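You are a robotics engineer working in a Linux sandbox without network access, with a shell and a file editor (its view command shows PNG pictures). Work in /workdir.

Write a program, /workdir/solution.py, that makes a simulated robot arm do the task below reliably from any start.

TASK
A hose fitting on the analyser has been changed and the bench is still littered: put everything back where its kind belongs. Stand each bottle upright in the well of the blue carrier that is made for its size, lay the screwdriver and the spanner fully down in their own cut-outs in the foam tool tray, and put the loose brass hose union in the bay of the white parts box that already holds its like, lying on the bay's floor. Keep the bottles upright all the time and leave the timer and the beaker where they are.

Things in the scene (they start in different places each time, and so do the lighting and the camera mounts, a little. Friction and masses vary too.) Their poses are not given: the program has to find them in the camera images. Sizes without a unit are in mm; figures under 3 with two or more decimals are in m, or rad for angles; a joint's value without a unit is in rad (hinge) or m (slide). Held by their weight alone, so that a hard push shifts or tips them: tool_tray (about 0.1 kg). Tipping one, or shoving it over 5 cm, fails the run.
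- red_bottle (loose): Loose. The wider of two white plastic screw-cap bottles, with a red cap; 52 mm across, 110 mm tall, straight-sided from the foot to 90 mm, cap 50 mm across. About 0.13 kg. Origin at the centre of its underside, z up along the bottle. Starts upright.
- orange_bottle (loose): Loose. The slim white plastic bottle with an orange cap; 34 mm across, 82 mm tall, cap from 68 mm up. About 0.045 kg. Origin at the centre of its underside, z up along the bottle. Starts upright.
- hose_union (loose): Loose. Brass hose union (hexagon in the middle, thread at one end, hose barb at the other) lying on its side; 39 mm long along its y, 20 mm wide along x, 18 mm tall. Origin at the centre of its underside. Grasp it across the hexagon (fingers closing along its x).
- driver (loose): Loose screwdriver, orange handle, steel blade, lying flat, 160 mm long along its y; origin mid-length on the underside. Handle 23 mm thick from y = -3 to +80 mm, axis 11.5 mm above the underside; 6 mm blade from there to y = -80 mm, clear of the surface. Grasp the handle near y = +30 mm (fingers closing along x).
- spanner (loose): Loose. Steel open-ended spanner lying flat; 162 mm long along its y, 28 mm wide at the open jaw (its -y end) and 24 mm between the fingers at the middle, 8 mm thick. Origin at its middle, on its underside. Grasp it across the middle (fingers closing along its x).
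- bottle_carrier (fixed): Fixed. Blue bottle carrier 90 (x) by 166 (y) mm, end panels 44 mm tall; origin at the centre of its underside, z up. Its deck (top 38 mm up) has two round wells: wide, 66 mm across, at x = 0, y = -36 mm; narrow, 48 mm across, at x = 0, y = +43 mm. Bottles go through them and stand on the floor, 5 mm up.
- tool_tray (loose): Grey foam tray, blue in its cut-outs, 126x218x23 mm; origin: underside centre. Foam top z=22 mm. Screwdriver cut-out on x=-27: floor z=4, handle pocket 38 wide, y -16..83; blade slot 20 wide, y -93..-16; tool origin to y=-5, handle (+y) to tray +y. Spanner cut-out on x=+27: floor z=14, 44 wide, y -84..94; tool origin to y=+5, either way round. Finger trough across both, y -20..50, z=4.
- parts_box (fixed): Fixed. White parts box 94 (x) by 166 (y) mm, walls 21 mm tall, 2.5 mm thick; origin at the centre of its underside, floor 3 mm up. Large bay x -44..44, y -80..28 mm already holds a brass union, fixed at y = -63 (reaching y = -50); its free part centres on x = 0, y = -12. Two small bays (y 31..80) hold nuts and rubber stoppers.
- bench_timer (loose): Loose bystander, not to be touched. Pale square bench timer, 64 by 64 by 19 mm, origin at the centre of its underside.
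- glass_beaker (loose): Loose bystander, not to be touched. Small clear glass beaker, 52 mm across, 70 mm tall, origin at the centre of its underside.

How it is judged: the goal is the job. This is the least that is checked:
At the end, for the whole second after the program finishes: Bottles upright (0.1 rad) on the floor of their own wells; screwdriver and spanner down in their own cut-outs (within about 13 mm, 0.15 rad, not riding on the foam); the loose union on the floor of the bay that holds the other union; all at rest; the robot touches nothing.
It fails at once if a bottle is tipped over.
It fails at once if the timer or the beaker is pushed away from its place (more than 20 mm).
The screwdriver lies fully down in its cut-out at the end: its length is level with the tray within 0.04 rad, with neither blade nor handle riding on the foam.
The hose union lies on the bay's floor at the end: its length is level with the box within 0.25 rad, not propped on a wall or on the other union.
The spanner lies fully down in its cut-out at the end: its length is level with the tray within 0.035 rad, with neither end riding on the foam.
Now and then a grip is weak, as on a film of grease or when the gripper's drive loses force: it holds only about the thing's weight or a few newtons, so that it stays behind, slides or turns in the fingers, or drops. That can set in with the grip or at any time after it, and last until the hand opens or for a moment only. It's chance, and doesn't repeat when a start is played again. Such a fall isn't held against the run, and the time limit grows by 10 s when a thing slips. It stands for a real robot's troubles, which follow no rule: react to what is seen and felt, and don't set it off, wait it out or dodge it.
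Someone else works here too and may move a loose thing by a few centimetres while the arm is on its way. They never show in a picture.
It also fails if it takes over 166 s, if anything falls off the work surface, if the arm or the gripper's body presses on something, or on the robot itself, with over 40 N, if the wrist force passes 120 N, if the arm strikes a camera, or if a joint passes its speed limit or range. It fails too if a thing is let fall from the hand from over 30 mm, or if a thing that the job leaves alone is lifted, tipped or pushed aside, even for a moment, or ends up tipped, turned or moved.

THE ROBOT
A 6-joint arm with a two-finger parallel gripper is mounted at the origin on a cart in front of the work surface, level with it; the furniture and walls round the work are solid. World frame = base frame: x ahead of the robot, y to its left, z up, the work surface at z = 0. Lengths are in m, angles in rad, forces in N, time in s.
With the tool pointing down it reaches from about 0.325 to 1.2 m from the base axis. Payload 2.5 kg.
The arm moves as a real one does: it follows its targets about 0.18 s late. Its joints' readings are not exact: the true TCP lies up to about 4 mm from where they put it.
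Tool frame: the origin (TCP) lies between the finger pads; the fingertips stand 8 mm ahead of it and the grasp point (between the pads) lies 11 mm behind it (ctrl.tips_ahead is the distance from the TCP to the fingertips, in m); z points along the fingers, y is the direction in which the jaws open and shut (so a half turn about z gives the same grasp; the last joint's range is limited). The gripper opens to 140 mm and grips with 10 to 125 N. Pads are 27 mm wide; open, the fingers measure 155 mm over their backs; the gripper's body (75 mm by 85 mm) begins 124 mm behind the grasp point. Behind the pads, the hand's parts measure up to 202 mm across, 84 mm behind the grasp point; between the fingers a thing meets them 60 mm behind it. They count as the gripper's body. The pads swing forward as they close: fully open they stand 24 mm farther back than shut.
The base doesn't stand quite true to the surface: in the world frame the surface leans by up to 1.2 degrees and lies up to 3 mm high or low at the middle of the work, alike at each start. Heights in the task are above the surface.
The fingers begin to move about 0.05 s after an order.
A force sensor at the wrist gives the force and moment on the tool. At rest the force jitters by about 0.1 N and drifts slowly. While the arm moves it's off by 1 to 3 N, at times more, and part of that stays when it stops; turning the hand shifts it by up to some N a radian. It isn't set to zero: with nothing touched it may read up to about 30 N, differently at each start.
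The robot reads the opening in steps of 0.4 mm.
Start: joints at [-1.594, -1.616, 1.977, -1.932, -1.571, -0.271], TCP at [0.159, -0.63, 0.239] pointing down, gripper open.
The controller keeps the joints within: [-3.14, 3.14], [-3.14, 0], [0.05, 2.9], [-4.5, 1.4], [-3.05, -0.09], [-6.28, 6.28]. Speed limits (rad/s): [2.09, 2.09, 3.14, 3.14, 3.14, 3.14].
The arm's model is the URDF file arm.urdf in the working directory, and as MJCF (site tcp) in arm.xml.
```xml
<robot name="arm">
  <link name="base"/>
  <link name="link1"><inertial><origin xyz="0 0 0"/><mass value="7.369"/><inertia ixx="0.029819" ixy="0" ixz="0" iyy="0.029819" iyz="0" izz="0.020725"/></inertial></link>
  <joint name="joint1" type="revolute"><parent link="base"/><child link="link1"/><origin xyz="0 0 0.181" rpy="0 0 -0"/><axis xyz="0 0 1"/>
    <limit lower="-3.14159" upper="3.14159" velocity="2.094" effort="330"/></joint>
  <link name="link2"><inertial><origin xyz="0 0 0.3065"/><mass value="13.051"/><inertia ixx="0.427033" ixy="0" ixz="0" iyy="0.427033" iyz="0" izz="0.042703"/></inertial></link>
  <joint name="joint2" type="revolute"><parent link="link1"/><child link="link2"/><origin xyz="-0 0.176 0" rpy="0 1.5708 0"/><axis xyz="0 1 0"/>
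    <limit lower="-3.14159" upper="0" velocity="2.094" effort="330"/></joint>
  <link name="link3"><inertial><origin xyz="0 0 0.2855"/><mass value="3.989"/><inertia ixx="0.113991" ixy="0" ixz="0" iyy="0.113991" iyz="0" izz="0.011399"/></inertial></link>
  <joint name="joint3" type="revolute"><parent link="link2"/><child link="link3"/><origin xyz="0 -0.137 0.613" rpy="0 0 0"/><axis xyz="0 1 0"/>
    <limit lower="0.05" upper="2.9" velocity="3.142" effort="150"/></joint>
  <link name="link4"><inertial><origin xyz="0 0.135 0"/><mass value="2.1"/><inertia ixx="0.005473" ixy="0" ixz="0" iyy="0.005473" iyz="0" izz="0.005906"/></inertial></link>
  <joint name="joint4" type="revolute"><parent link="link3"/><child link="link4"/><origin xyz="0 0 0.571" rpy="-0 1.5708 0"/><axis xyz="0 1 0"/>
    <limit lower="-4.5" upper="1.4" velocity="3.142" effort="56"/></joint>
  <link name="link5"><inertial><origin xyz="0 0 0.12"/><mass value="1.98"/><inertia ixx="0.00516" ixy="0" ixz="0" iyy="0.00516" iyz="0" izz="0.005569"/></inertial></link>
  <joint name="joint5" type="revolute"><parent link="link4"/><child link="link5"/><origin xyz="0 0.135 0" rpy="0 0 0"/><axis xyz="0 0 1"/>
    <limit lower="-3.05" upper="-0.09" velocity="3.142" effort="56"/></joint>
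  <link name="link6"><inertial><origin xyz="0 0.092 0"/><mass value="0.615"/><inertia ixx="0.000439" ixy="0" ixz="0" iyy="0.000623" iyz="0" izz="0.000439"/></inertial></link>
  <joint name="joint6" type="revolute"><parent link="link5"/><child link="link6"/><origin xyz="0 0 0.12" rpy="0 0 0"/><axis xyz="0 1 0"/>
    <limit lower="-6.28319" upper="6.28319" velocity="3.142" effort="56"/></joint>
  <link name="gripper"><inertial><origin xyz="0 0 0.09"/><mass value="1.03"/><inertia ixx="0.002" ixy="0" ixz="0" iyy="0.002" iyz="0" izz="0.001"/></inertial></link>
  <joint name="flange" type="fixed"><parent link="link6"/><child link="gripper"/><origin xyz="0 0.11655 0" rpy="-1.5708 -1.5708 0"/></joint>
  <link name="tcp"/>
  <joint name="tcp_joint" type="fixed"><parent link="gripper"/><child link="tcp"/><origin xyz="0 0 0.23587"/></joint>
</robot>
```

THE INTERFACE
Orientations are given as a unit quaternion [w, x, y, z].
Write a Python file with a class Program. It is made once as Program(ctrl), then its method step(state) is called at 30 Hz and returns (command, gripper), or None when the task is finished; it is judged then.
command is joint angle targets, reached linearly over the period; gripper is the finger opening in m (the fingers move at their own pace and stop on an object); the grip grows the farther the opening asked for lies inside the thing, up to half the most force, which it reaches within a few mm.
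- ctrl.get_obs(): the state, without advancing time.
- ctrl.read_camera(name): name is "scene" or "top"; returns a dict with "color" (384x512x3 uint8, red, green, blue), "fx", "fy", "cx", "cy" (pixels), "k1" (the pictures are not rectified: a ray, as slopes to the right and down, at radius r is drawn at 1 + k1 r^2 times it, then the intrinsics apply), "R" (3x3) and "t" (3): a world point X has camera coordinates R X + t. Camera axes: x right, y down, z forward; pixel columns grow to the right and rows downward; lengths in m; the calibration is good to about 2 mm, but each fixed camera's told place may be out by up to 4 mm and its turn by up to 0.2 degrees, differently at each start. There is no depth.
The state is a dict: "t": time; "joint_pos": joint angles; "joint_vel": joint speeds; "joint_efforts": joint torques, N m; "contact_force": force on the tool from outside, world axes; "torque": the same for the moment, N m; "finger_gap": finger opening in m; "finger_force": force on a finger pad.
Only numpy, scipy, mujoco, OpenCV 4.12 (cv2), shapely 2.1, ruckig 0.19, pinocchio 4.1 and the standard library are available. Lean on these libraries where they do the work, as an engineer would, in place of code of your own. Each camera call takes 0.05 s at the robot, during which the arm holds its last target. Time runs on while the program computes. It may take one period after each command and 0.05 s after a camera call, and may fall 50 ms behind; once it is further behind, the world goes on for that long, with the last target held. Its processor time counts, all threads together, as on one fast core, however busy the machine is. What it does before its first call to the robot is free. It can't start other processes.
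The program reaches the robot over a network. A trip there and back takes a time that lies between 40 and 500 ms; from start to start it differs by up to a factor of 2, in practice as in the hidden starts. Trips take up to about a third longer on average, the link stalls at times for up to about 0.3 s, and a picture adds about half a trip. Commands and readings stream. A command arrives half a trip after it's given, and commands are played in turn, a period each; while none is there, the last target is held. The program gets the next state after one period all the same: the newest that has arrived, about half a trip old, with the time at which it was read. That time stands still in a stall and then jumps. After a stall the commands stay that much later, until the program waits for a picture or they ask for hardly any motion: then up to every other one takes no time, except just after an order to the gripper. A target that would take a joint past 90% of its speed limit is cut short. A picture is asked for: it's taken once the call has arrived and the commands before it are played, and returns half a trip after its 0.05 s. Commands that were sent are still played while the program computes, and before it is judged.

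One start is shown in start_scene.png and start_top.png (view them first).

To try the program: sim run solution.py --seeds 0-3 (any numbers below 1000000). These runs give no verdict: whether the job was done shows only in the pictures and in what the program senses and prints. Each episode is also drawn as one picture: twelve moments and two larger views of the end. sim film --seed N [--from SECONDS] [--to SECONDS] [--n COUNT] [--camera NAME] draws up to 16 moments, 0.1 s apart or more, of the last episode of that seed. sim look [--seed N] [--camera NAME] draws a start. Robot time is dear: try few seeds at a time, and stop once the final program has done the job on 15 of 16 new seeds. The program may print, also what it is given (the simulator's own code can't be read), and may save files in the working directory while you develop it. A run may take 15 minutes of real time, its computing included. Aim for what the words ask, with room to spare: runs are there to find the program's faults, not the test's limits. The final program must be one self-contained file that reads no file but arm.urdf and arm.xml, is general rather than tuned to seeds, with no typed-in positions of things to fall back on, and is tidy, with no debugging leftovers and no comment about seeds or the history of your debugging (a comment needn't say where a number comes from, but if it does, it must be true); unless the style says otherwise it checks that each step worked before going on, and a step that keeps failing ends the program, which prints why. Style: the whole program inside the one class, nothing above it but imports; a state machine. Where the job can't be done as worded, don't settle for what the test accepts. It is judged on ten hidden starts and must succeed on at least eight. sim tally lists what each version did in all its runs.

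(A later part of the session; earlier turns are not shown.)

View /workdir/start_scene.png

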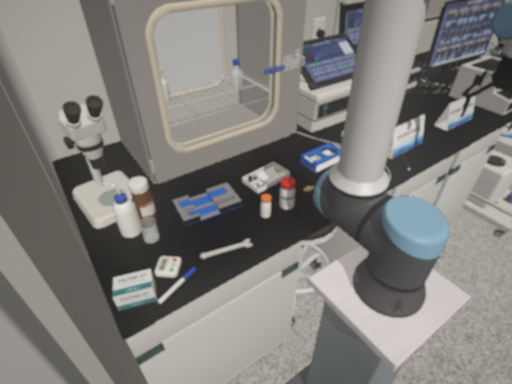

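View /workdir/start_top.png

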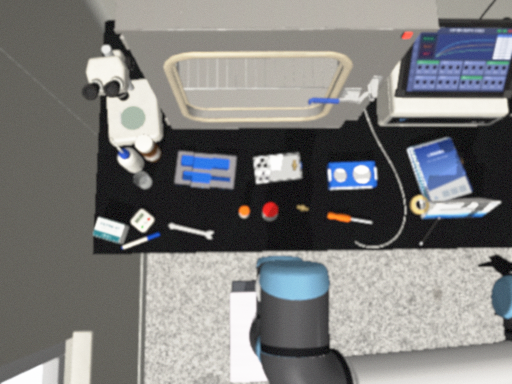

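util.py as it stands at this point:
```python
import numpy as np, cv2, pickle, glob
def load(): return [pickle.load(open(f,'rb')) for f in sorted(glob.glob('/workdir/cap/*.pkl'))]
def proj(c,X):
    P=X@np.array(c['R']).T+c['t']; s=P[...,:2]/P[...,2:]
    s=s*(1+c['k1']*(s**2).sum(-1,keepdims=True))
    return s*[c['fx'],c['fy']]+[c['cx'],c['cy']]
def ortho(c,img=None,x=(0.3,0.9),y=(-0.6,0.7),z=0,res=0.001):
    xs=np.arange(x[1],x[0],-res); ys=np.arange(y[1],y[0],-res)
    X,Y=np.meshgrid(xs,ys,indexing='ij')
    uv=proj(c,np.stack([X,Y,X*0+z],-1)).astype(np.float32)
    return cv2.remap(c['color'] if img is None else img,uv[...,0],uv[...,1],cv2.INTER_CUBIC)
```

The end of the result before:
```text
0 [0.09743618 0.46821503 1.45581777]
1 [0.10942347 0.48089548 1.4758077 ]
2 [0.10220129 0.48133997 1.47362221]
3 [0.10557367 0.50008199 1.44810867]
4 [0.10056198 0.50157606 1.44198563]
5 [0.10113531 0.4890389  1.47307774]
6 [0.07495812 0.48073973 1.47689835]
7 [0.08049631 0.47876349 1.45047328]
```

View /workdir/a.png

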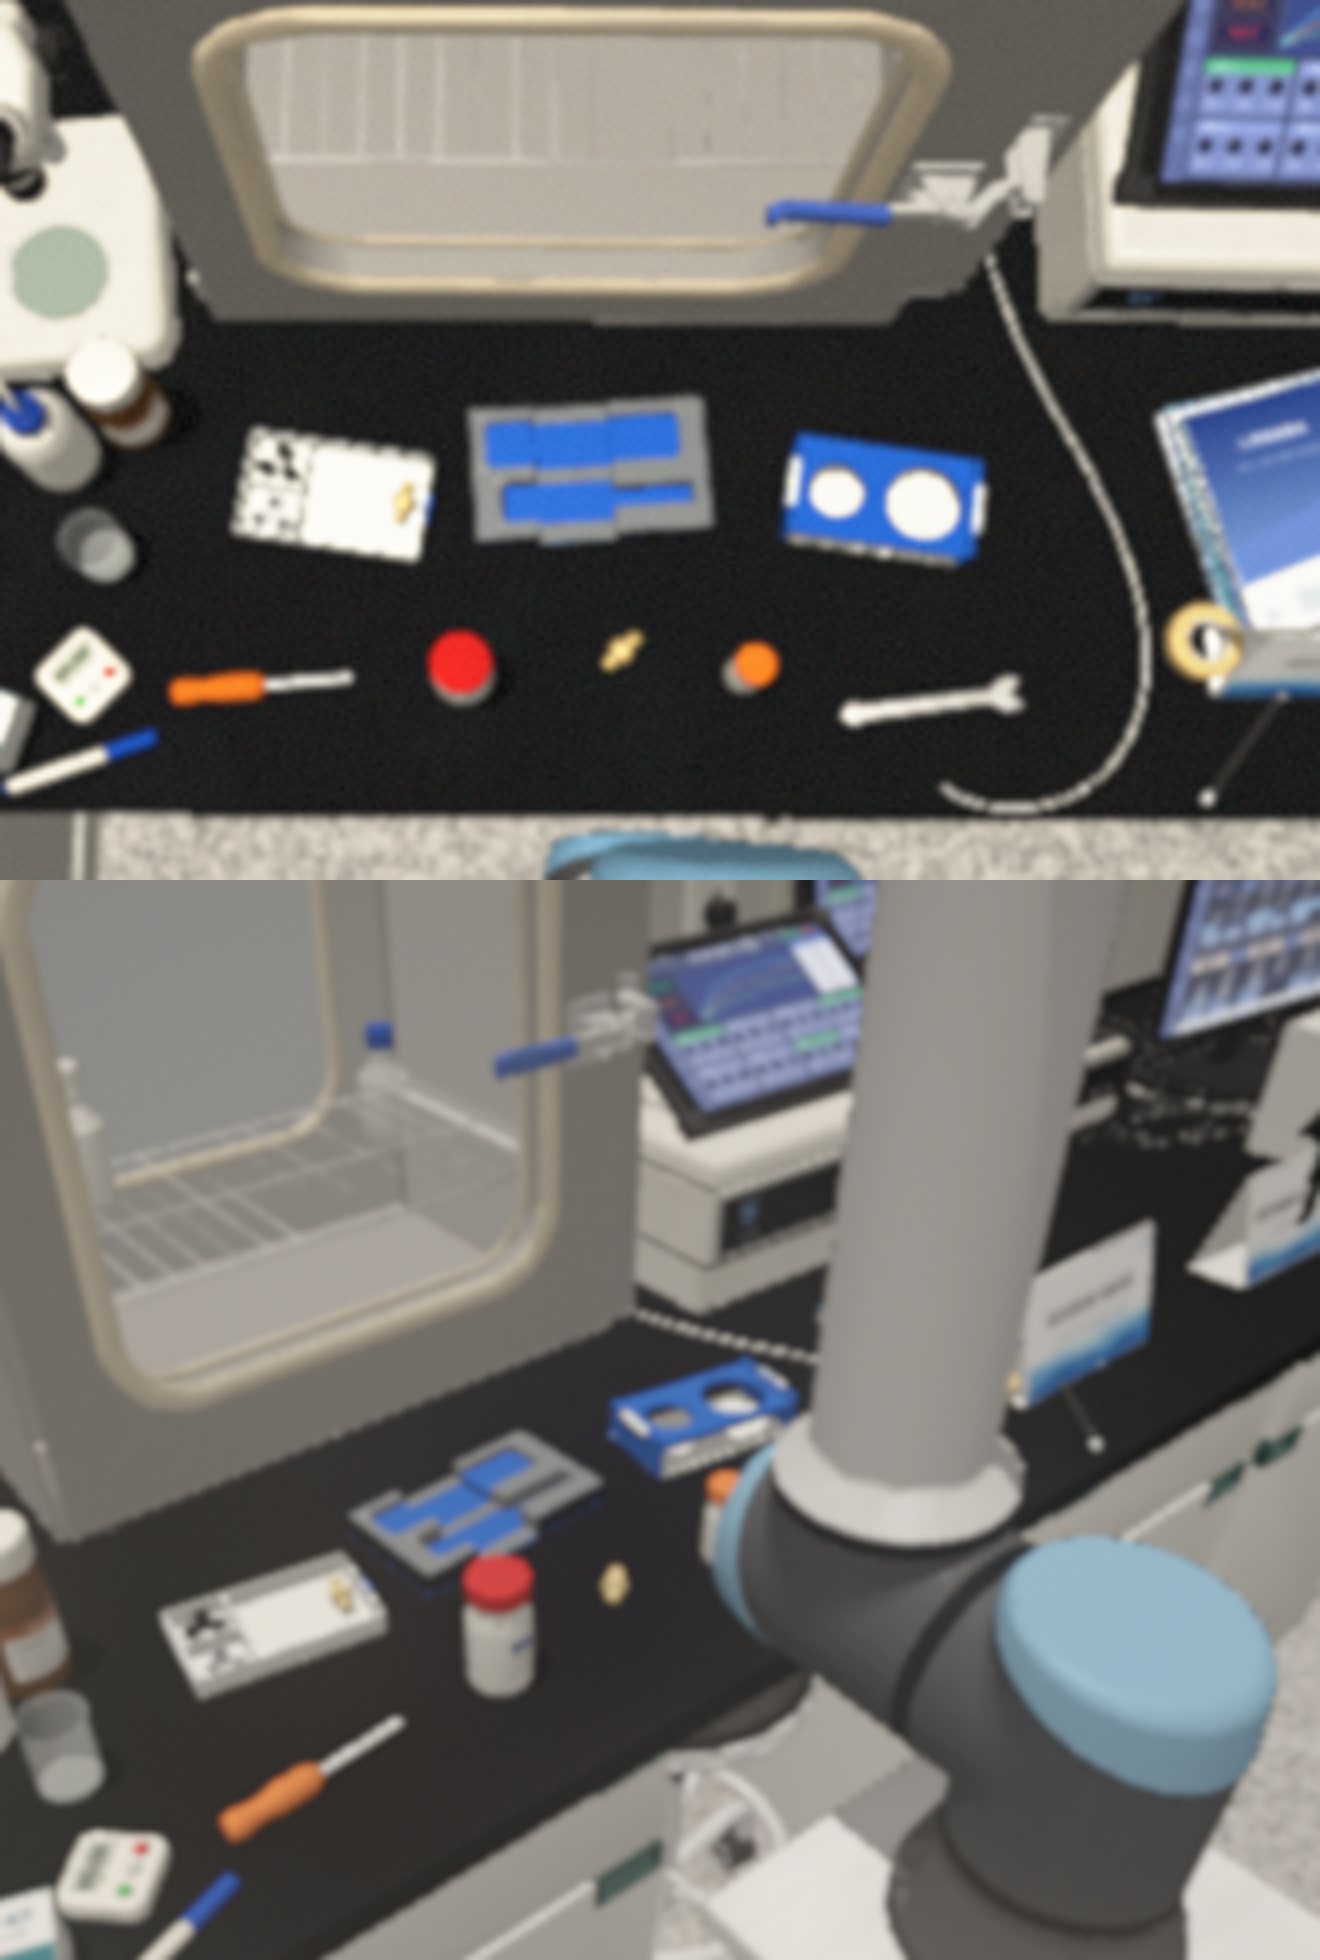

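```bash
cd /workdir; cat > t2.py <<'E'
from util import *
from scipy.optimize import least_squares
d=load()[3]
def tri(a,b):
    a=(np.array(a)+.5)/4-.5+[130,50]; b=(np.array(b)-[0,880]+.5)/4-.5+[130,20]
    r=least_squares(lambda X:np.r_[proj(d['top'][0],X)-a,proj(d['scene'][0],X)-b],[.5,0,.1]); print(r.x.round(4),r.fun.round(1))
tri((772,215),(500,1068));tri((888,214),(575,1048));tri((1207,798),(1096,1444));tri((212,320),(70,1543));tri((461,661),(497,1575));tri((622,651),(614,1584));tri((1216,686),(1020,1400));tri((353,677),(402,1721))
E
python3 t2.py
cat > exp1.py <<'E'
import numpy as np, pickle, pinocchio as pin
from scipy.spatial.transform import Rotation as Rot
class Program:
    def __init__(s, ctrl):
        s.c=ctrl; s.m=pin.buildModelFromUrdf('arm.urdf'); s.d=s.m.createData(); s.f=s.m.getFrameId('tcp')
        s.st=ctrl.get_obs(); s.q=s.st['joint_pos'].copy(); s.g=0.14; s.gen=s.run(); s.log=[]; s.pics=[]
    def fk(s,q):
        pin.framesForwardKinematics(s.m,s.d,q); return s.d.oMf[s.f].copy()
    def ik(s,T):
        q=s.q.copy()
        for i in range(20):
            e=pin.log(s.fk(q).actInv(T)).vector
            if np.linalg.norm(e)<1e-6: break
            q+=np.linalg.solve(pin.computeFrameJacobian(s.m,s.d,q,s.f),e)
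        return q
    def R(s,yaw=0,tilt=0):
        return (Rot.from_euler('x',tilt)*Rot.from_euler('z',yaw)).as_matrix()@np.array([[0,1,0],[1,0,0],[0,0,-1.]])@np.diag([-1,-1,1])
    def move(s,p,R,T):
        A=s.fk(s.q); w=pin.log3(A.rotation.T@R); n=int(T*30)
        for i in range(1,n+1):
            u=i/n; u=u**3*(10-15*u+6*u*u)
            s.q=s.ik(pin.SE3(A.rotation@pin.exp3(w*u),A.translation+(np.array(p)-A.translation)*u)); yield
    def wait(s,T):
        for i in range(int(T*30)): yield
    def pic(s):
        yield from s.wait(.4)
        s.pics.append(dict(top=s.c.read_camera('top'),scene=s.c.read_camera('scene'),q=s.q.copy()))
    def touch(s,x,y):
        R=s.R()
        yield from s.move([x,y,.15],R,1.2)
        yield from s.move([x,y,.025 if s.g<.1 else .005],R,1.)
        yield from s.wait(.4)
        f0=s.st['contact_force'][2]; z=s.fk(s.q).translation[2]
        while s.st['contact_force'][2]-f0<4 and z>-0.035:
            z-=0.012/30; s.q=s.ik(pin.SE3(R,np.array([x,y,z]))); yield
        print('touch',x,y,s.g,s.st['finger_gap'],'cmd',z,'meas',s.fk(s.st['joint_pos']).translation,s.st['contact_force'][2]-f0,s.st['t'])
        yield from s.move([x,y,z+.01],R,.4)
        yield from s.move([x,y,.15],R,1.)
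    def run(s):
        print(s.fk(s.q))
        yield from s.move([.45,-.25,.25],s.R(),2.)
        s.g=.08
        for p,t in [((.42,-.28,.06),0),((.42,-.28,.06),.45),((.58,-.28,.10),0),((.58,-.28,.10),.45),((.58,0,.16),0),((.58,0,.16),.45),((.58,.28,.1),0),((.4,.3,.06),0),((.4,.3,.06),.45)]:
            a=s.fk(s.q); 
            yield from s.move([*a.translation[:2],.16],a.rotation,.6)
            yield from s.move([*p[:2],.16],s.R(0,t),1.2)
            yield from s.move(p,s.R(0,t),.6)
            yield from s.pic()
        yield from s.move([.4,.3,.16],s.R(),1.)
        s.g=0
        for x,y in [(.47,.3),(.68,.2),(.34,0.0),(.45,-.3),(.67,-.32)]:
            if x>.6: x=.49;y=y*.3
            yield from s.touch(x,y)
        for g in (0,.035,.07,.1):
            s.g=g
            yield from s.touch(.46,-.3)
        pickle.dump(dict(log=s.log,pics=s.pics),open('exp1.pkl','wb'))
    def step(s,st):
        s.st=st; s.log.append((st,s.q.copy(),s.g))
        try: next(s.gen)
        except StopIteration: return None
        return s.q,s.g
E
python3 - <<'E'
import exp1,numpy as np
class C:
    def get_obs(s): return dict(joint_pos=np.array([-1.594,-1.616,1.977,-1.932,-1.571,-0.271]))
p=exp1.Program(C()); print(p.fk(p.q), p.R())
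E
```

```text
[ 0.7059 -0.0887  0.3666] [ 0.8  0.6 -1.2 -0.1]
[ 0.7076 -0.173   0.3666] [ 0.8  0.7 -1.3 -0.1]
[ 0.3086 -0.5338  0.006 ] [ 0.4  0.7 -0.9 -0.1]
[0.7346 0.3622 0.0447] [ 0.7  0.4 -0.7 -0.1]
[0.4162 0.1338 0.0989] [ 0.7  0.6 -0.9 -0.1]
[ 0.4394 -0.0107  0.0022] [ 0.5  0.5 -0.7 -0.1]
[ 0.4104 -0.551   0.0019] [ 0.4  0.5 -0.8 -0.1]
[ 0.4143  0.2308 -0.    ] [ 0.8  0.6 -0.9 -0.1]
  R =
    0.245272    -0.969454 -0.000211734
   -0.969454    -0.245272 -0.000192449
 0.000134638  0.000252469           -1
  p =  0.159343 -0.630433  0.239293
 [[ 0. -1.  0.]
 [-1.  0.  0.]
 [ 0.  0. -1.]]
```

```bash
cd /workdir; python3 - <<'E'
s=open('exp1.py').read()
s=s.replace("[(.47,.3),(.68,.2),(.34,0.0),(.45,-.3),(.67,-.32)]","[(.47,.33),(.49,.04),(.34,0.03),(.34,-.3),(.62,-.41)]").replace("            if x>.6: x=.49;y=y*.3\n","").replace("s.touch(.46,-.3)","s.touch(.47,-.40)")
open('exp1.py','w').write(s)
E
time sim run exp1.py --seeds 0
python3 - <<'E'
from util import *
P=pickle.load(open('exp1.pkl','rb'))['pics']
for n,sl in (('top',np.s_[110:270,130:430]),('scene',np.s_[90:290,130:430])):
  im=[cv2.resize(p[n]['color'][sl],None,fx=2,fy=2,interpolation=cv2.INTER_CUBIC) for p in P]
  cv2.imwrite(n+'.png',np.vstack([np.hstack(im[i:i+3]) for i in (0,3,6)])[...,::-1])
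E
```

View /workdir/top.png

View /workdir/scene.png

```text
seed 0: stopped at 41.29 s: the force at the wrist passed 120 N (41.29 s)
  peaks (forces smoothed over 0.04 s; joint_speed as a share of its limit): {'wrist_N': 121.04, 'joint_speed': 0.54}
  printed:
      R =
        0.245279    -0.969453 -6.18597e-06
       -0.969453    -0.245279  1.08011e-05
    -1.19885e-05  3.34772e-06           -1
      p =  0.159418 -0.630155  0.239202
    
    touch 0.47 0.33 0 0.0 cmd 0.0006000007409000165 meas [0.4700136  0.32999732 0.00342789] 9.696233782893204 35.4
    touch 0.49 0.04 0 0.0 cmd 0.004600001005510851 meas [0.49004606 0.03998798 0.00745312] 16.02220479209184 41.1
seed 0 drawn, picture: /workdir/pics/film_9_0.png
1 run

real	0m33.865s
user	0m0.018s
sys	0m0.011s
Traceback (most recent call last):
  File "<stdin>", line 2, in <module>
FileNotFoundError: [Errno 2] No such file or directory: 'exp1.pkl'
```

```text
The path /workdir/top.png does not exist. Please provide a valid path.
```

```text
The path /workdir/scene.png does not exist. Please provide a valid path.
```

```bash
cd /workdir; python3 - <<'E'
s=open('exp1.py').read()
s=s.replace("[x,y,.025 if s.g<.1 else .005]","[x,y,.013-.015*y-{0:0,.035:-.001,.07:.002,.1:.007}[s.g]]")
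s=s.replace("<4 and z>-0.035","<2 and z>-0.035").replace("z-=0.012/30;","z=max(z-0.004/30,s.fk(s.st['joint_pos']).translation[2]-.0007);")
s=s.replace("        yield from s.move([x,y,z+.01],R,.4)\n","        s.q=s.ik(pin.SE3(R,np.array([x,y,z+.0015]))); yield\n        pickle.dump(dict(log=s.log,pics=s.pics),open('exp1.pkl','wb'))\n")
open('exp1.py','w').write(s)
E
time sim run exp1.py --seeds 0
cat > v1.py <<'E'
from util import *
P=pickle.load(open('exp1.pkl','rb'))['pics']
for n,sl in (('top',np.s_[110:270,130:430]),('scene',np.s_[90:290,130:430])):
  im=[cv2.resize(p[n]['color'][sl],None,fx=2,fy=2,interpolation=cv2.INTER_CUBIC) for p in P]
  cv2.imwrite(n+'.png',np.vstack([np.hstack(im[i:i+3]) for i in (0,3,6)])[...,::-1])
E
python3 v1.py
```

View /workdir/top.png

View /workdir/scene.png

```text
seed 0: ran (85.88 s)
  peaks (forces smoothed over 0.04 s; joint_speed as a share of its limit): {'wrist_N': 16.67, 'joint_speed': 0.54}
  printed:
      R =
        0.245279    -0.969453 -6.18597e-06
       -0.969453    -0.245279  1.08011e-05
    -1.19885e-05  3.34772e-06           -1
      p =  0.159418 -0.630155  0.239202
    
    touch 0.47 0.33 0 0.0 cmd 0.0028941681180797768 meas [0.4700221  0.33000087 0.00352269] 2.7263196285971176 35.3
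    touch 0.49 0.04 0 0.0 cmd 0.006942708818210553 meas [0.49004057 0.03999069 0.00758895] 4.962326727523308 40.9667
    touch 0.34 0.03 0 0.0 cmd 0.006915886570326524 meas [0.34002248 0.02998842 0.00754713] 3.077359823345244 46.7
    touch 0.34 -0.3 0 0.0 cmd 0.011930398582500869 meas [ 0.34000846 -0.30001907  0.01255728] 2.310071865941554 52.5667
    touch 0.62 -0.41 0 0.0 cmd 0.014359661604456044 meas [ 0.62001181 -0.41001906  0.01500046] 3.1124469406382644 58.0333
    touch 0.47 -0.4 0 0.0 cmd 0.013790009157066387 meas [ 0.47001215 -0.40002021  0.01442352] 3.6098637451961437 63.6667
    touch 0.47 -0.4 0.035 0.034874 cmd 0.013175993358628214 meas [ 0.4700163  -0.4000232   0.01382255] 3.0372901670727384 69.9333
    touch 0.47 -0.4 0.07 0.070119 cmd 0.009413041222903186 meas [ 0.47001402 -0.40002174  0.01006075] 3.3384103627207384 76.5
    touch 0.47 -0.4 0.1 0.10017000000000001 cmd 0.0034073362827574455 meas [ 0.47000846 -0.40002154  0.00403957] 3.1222072476748206 83.4667
seed 0 drawn, picture: /workdir/pics/film_10_0.png
1 run

real	1m4.159s
user	0m0.018s
sys	0m0.014s
```

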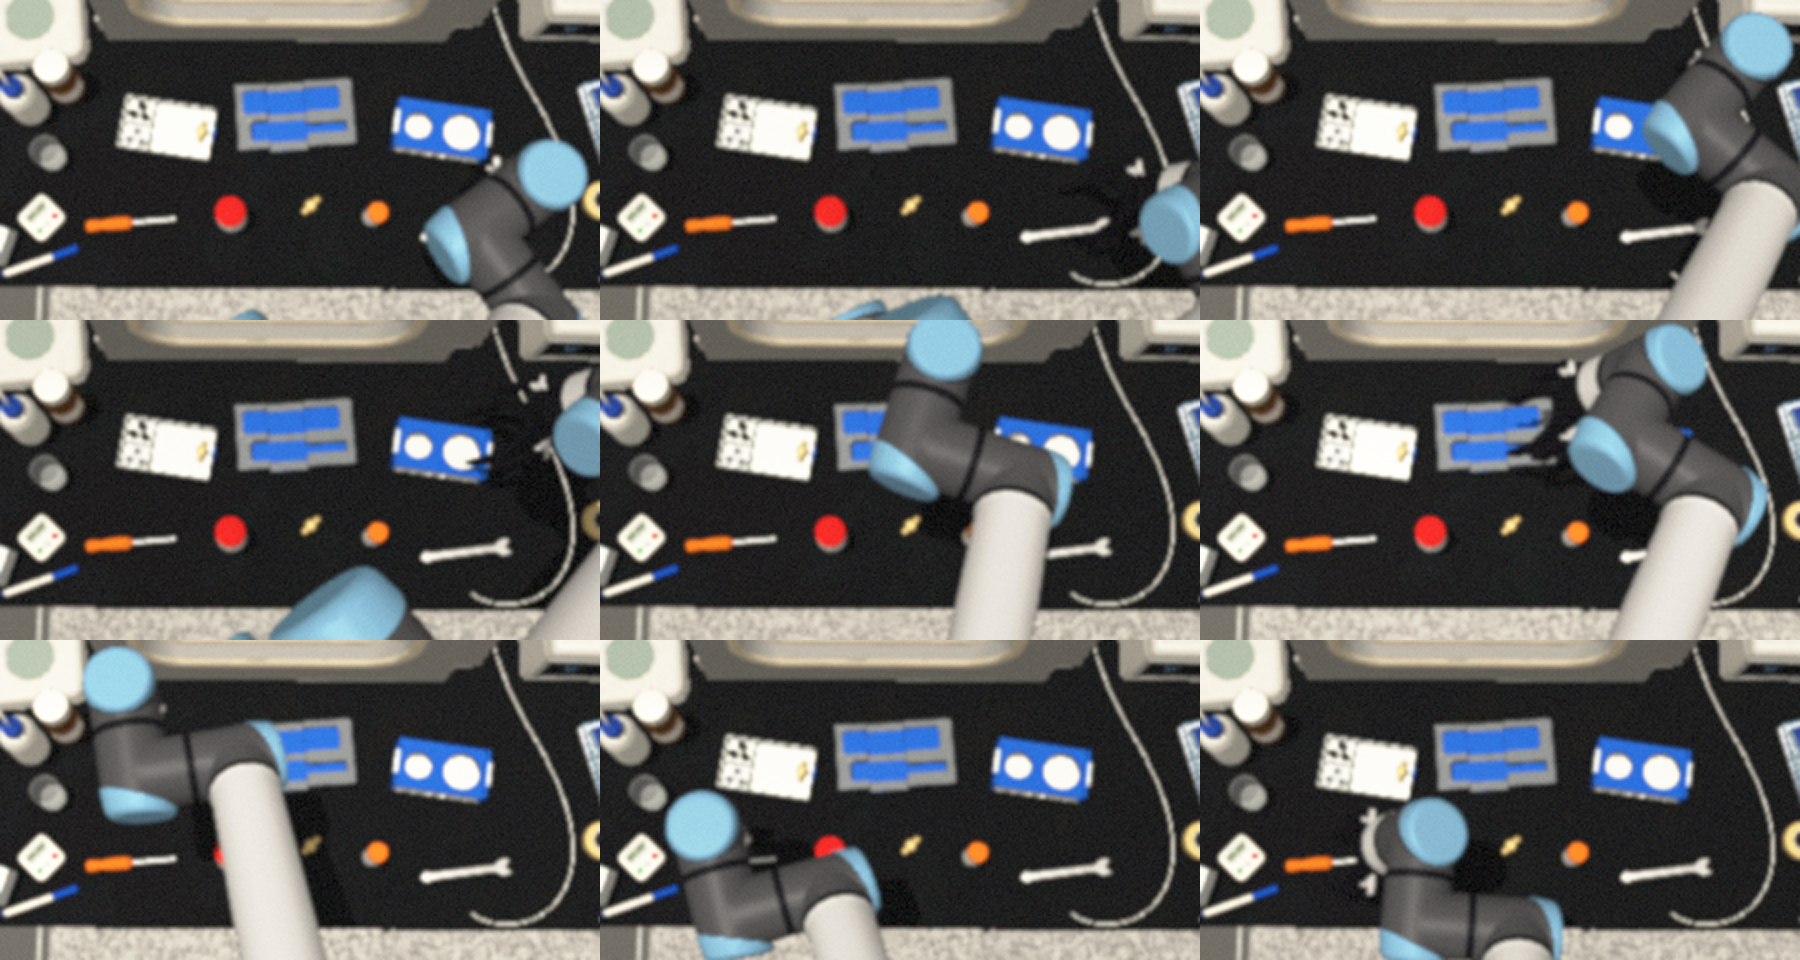

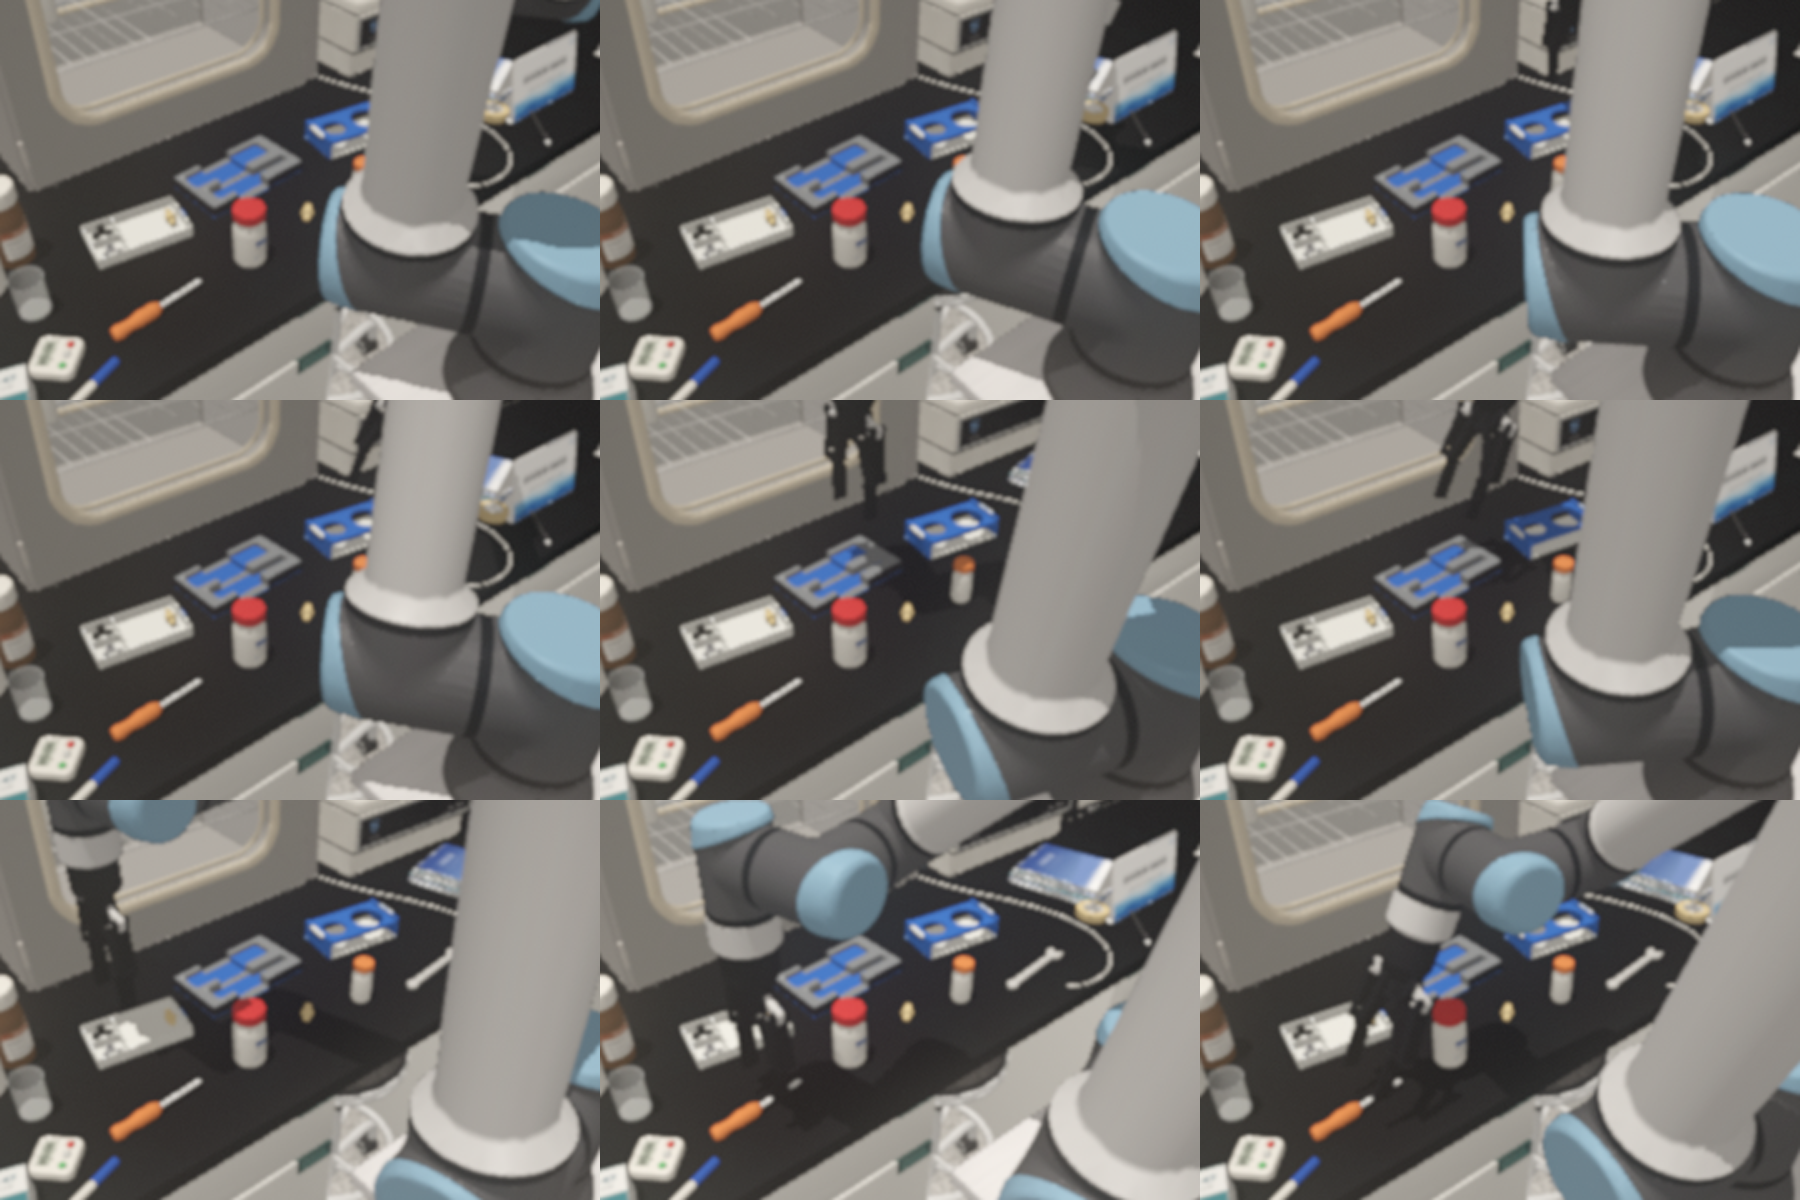

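```bash
cd /workdir; cat > t3.py <<'E'
from util import *
P=pickle.load(open('exp1.pkl','rb'))['pics']
D=load();d=D[3]
m=np.mean([c['color'] for c in d['top']],0).astype(np.uint8);c=d['top'][0]
a=ortho(c,m,x=(.36,.69),y=(-.4,.42),z=.015,res=.0005)
d=D[5];m=np.mean([c['color'] for c in d['top']],0).astype(np.uint8);c=d['top'][0]
b=ortho(c,m,x=(.34,.67),y=(-.4,.42),z=.015,res=.0005)
im=[cv2.resize(P[i]['top']['color'][sl],None,fx=5,fy=5,interpolation=cv2.INTER_CUBIC) for i,sl in ((0,np.s_[165:230,365:447]),(4,np.s_[92:157,260:342]),(6,np.s_[95:160,150:232]),(7,np.s_[170:235,140:222]))]
cv2.imwrite('a.png',np.vstack([a[:,:1640],b[:,:1640],np.hstack(im)])[...,::-1])
for d in D:
    c=d['top'][0]; o=ortho(c,x=(.35,.7),y=(-.42,.42),res=.003).reshape(-1,3)
    h=cv2.cvtColor(o[None],cv2.COLOR_RGB2HSV)[0]; ch=o.max(1).astype(int)-o.min(1)
    print('bench',np.median(o,0),'img',np.median(c['color'].reshape(-1,3),0),'floor',c['color'][270:330,160:220].mean((0,1)).round(),np.bincount(h[ch>80,0]//2,minlength=90)[:16])
E
python3 t3.py
```

View /workdir/a.png

```text
bench [29. 29. 27.] img [114. 109.  97.] floor [208. 196. 173.] [281  25   2   0   3 143 155 115   0  13  51  21  16   0   0   0]
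bench [29. 29. 29.] img [81. 79. 74.] floor [201. 192. 176.] [277  24   2   0  11 129 153 103   0   1  36  23   7   2   0   0]
bench [31. 30. 31.] img [102.  98.  94.] floor [198. 190. 180.] [286  11   0   0  16 127 157 111   0   5  30  17  10   1   0   0]
bench [31. 31. 31.] img [112. 108. 101.] floor [200. 192. 178.] [281  19   0   0  10 112 174 107   0   4  44  17  18   0   0   0]
bench [31. 31. 31.] img [86. 84. 81.] floor [190. 192. 191.] [290  18   0   0   5  50 109  99 105  44   4  15  18  17   3   0]
bench [31. 30. 30.] img [89. 84. 77.] floor [186. 188. 192.] [294  13   0   0   3  59 108 108 108  30   4  16  17  10   6   0]
bench [45. 45. 49.] img [87. 85. 85.] floor [182. 179. 176.] [265   2   0   2  25  94 106 126  27   0   0  14   1   0   0   0]
bench [29. 29. 29.] img [85. 84. 79.] floor [193. 191. 186.] [295  11   1   0   5  90 144 125  44   0  15  22  15   9   1   0]
```

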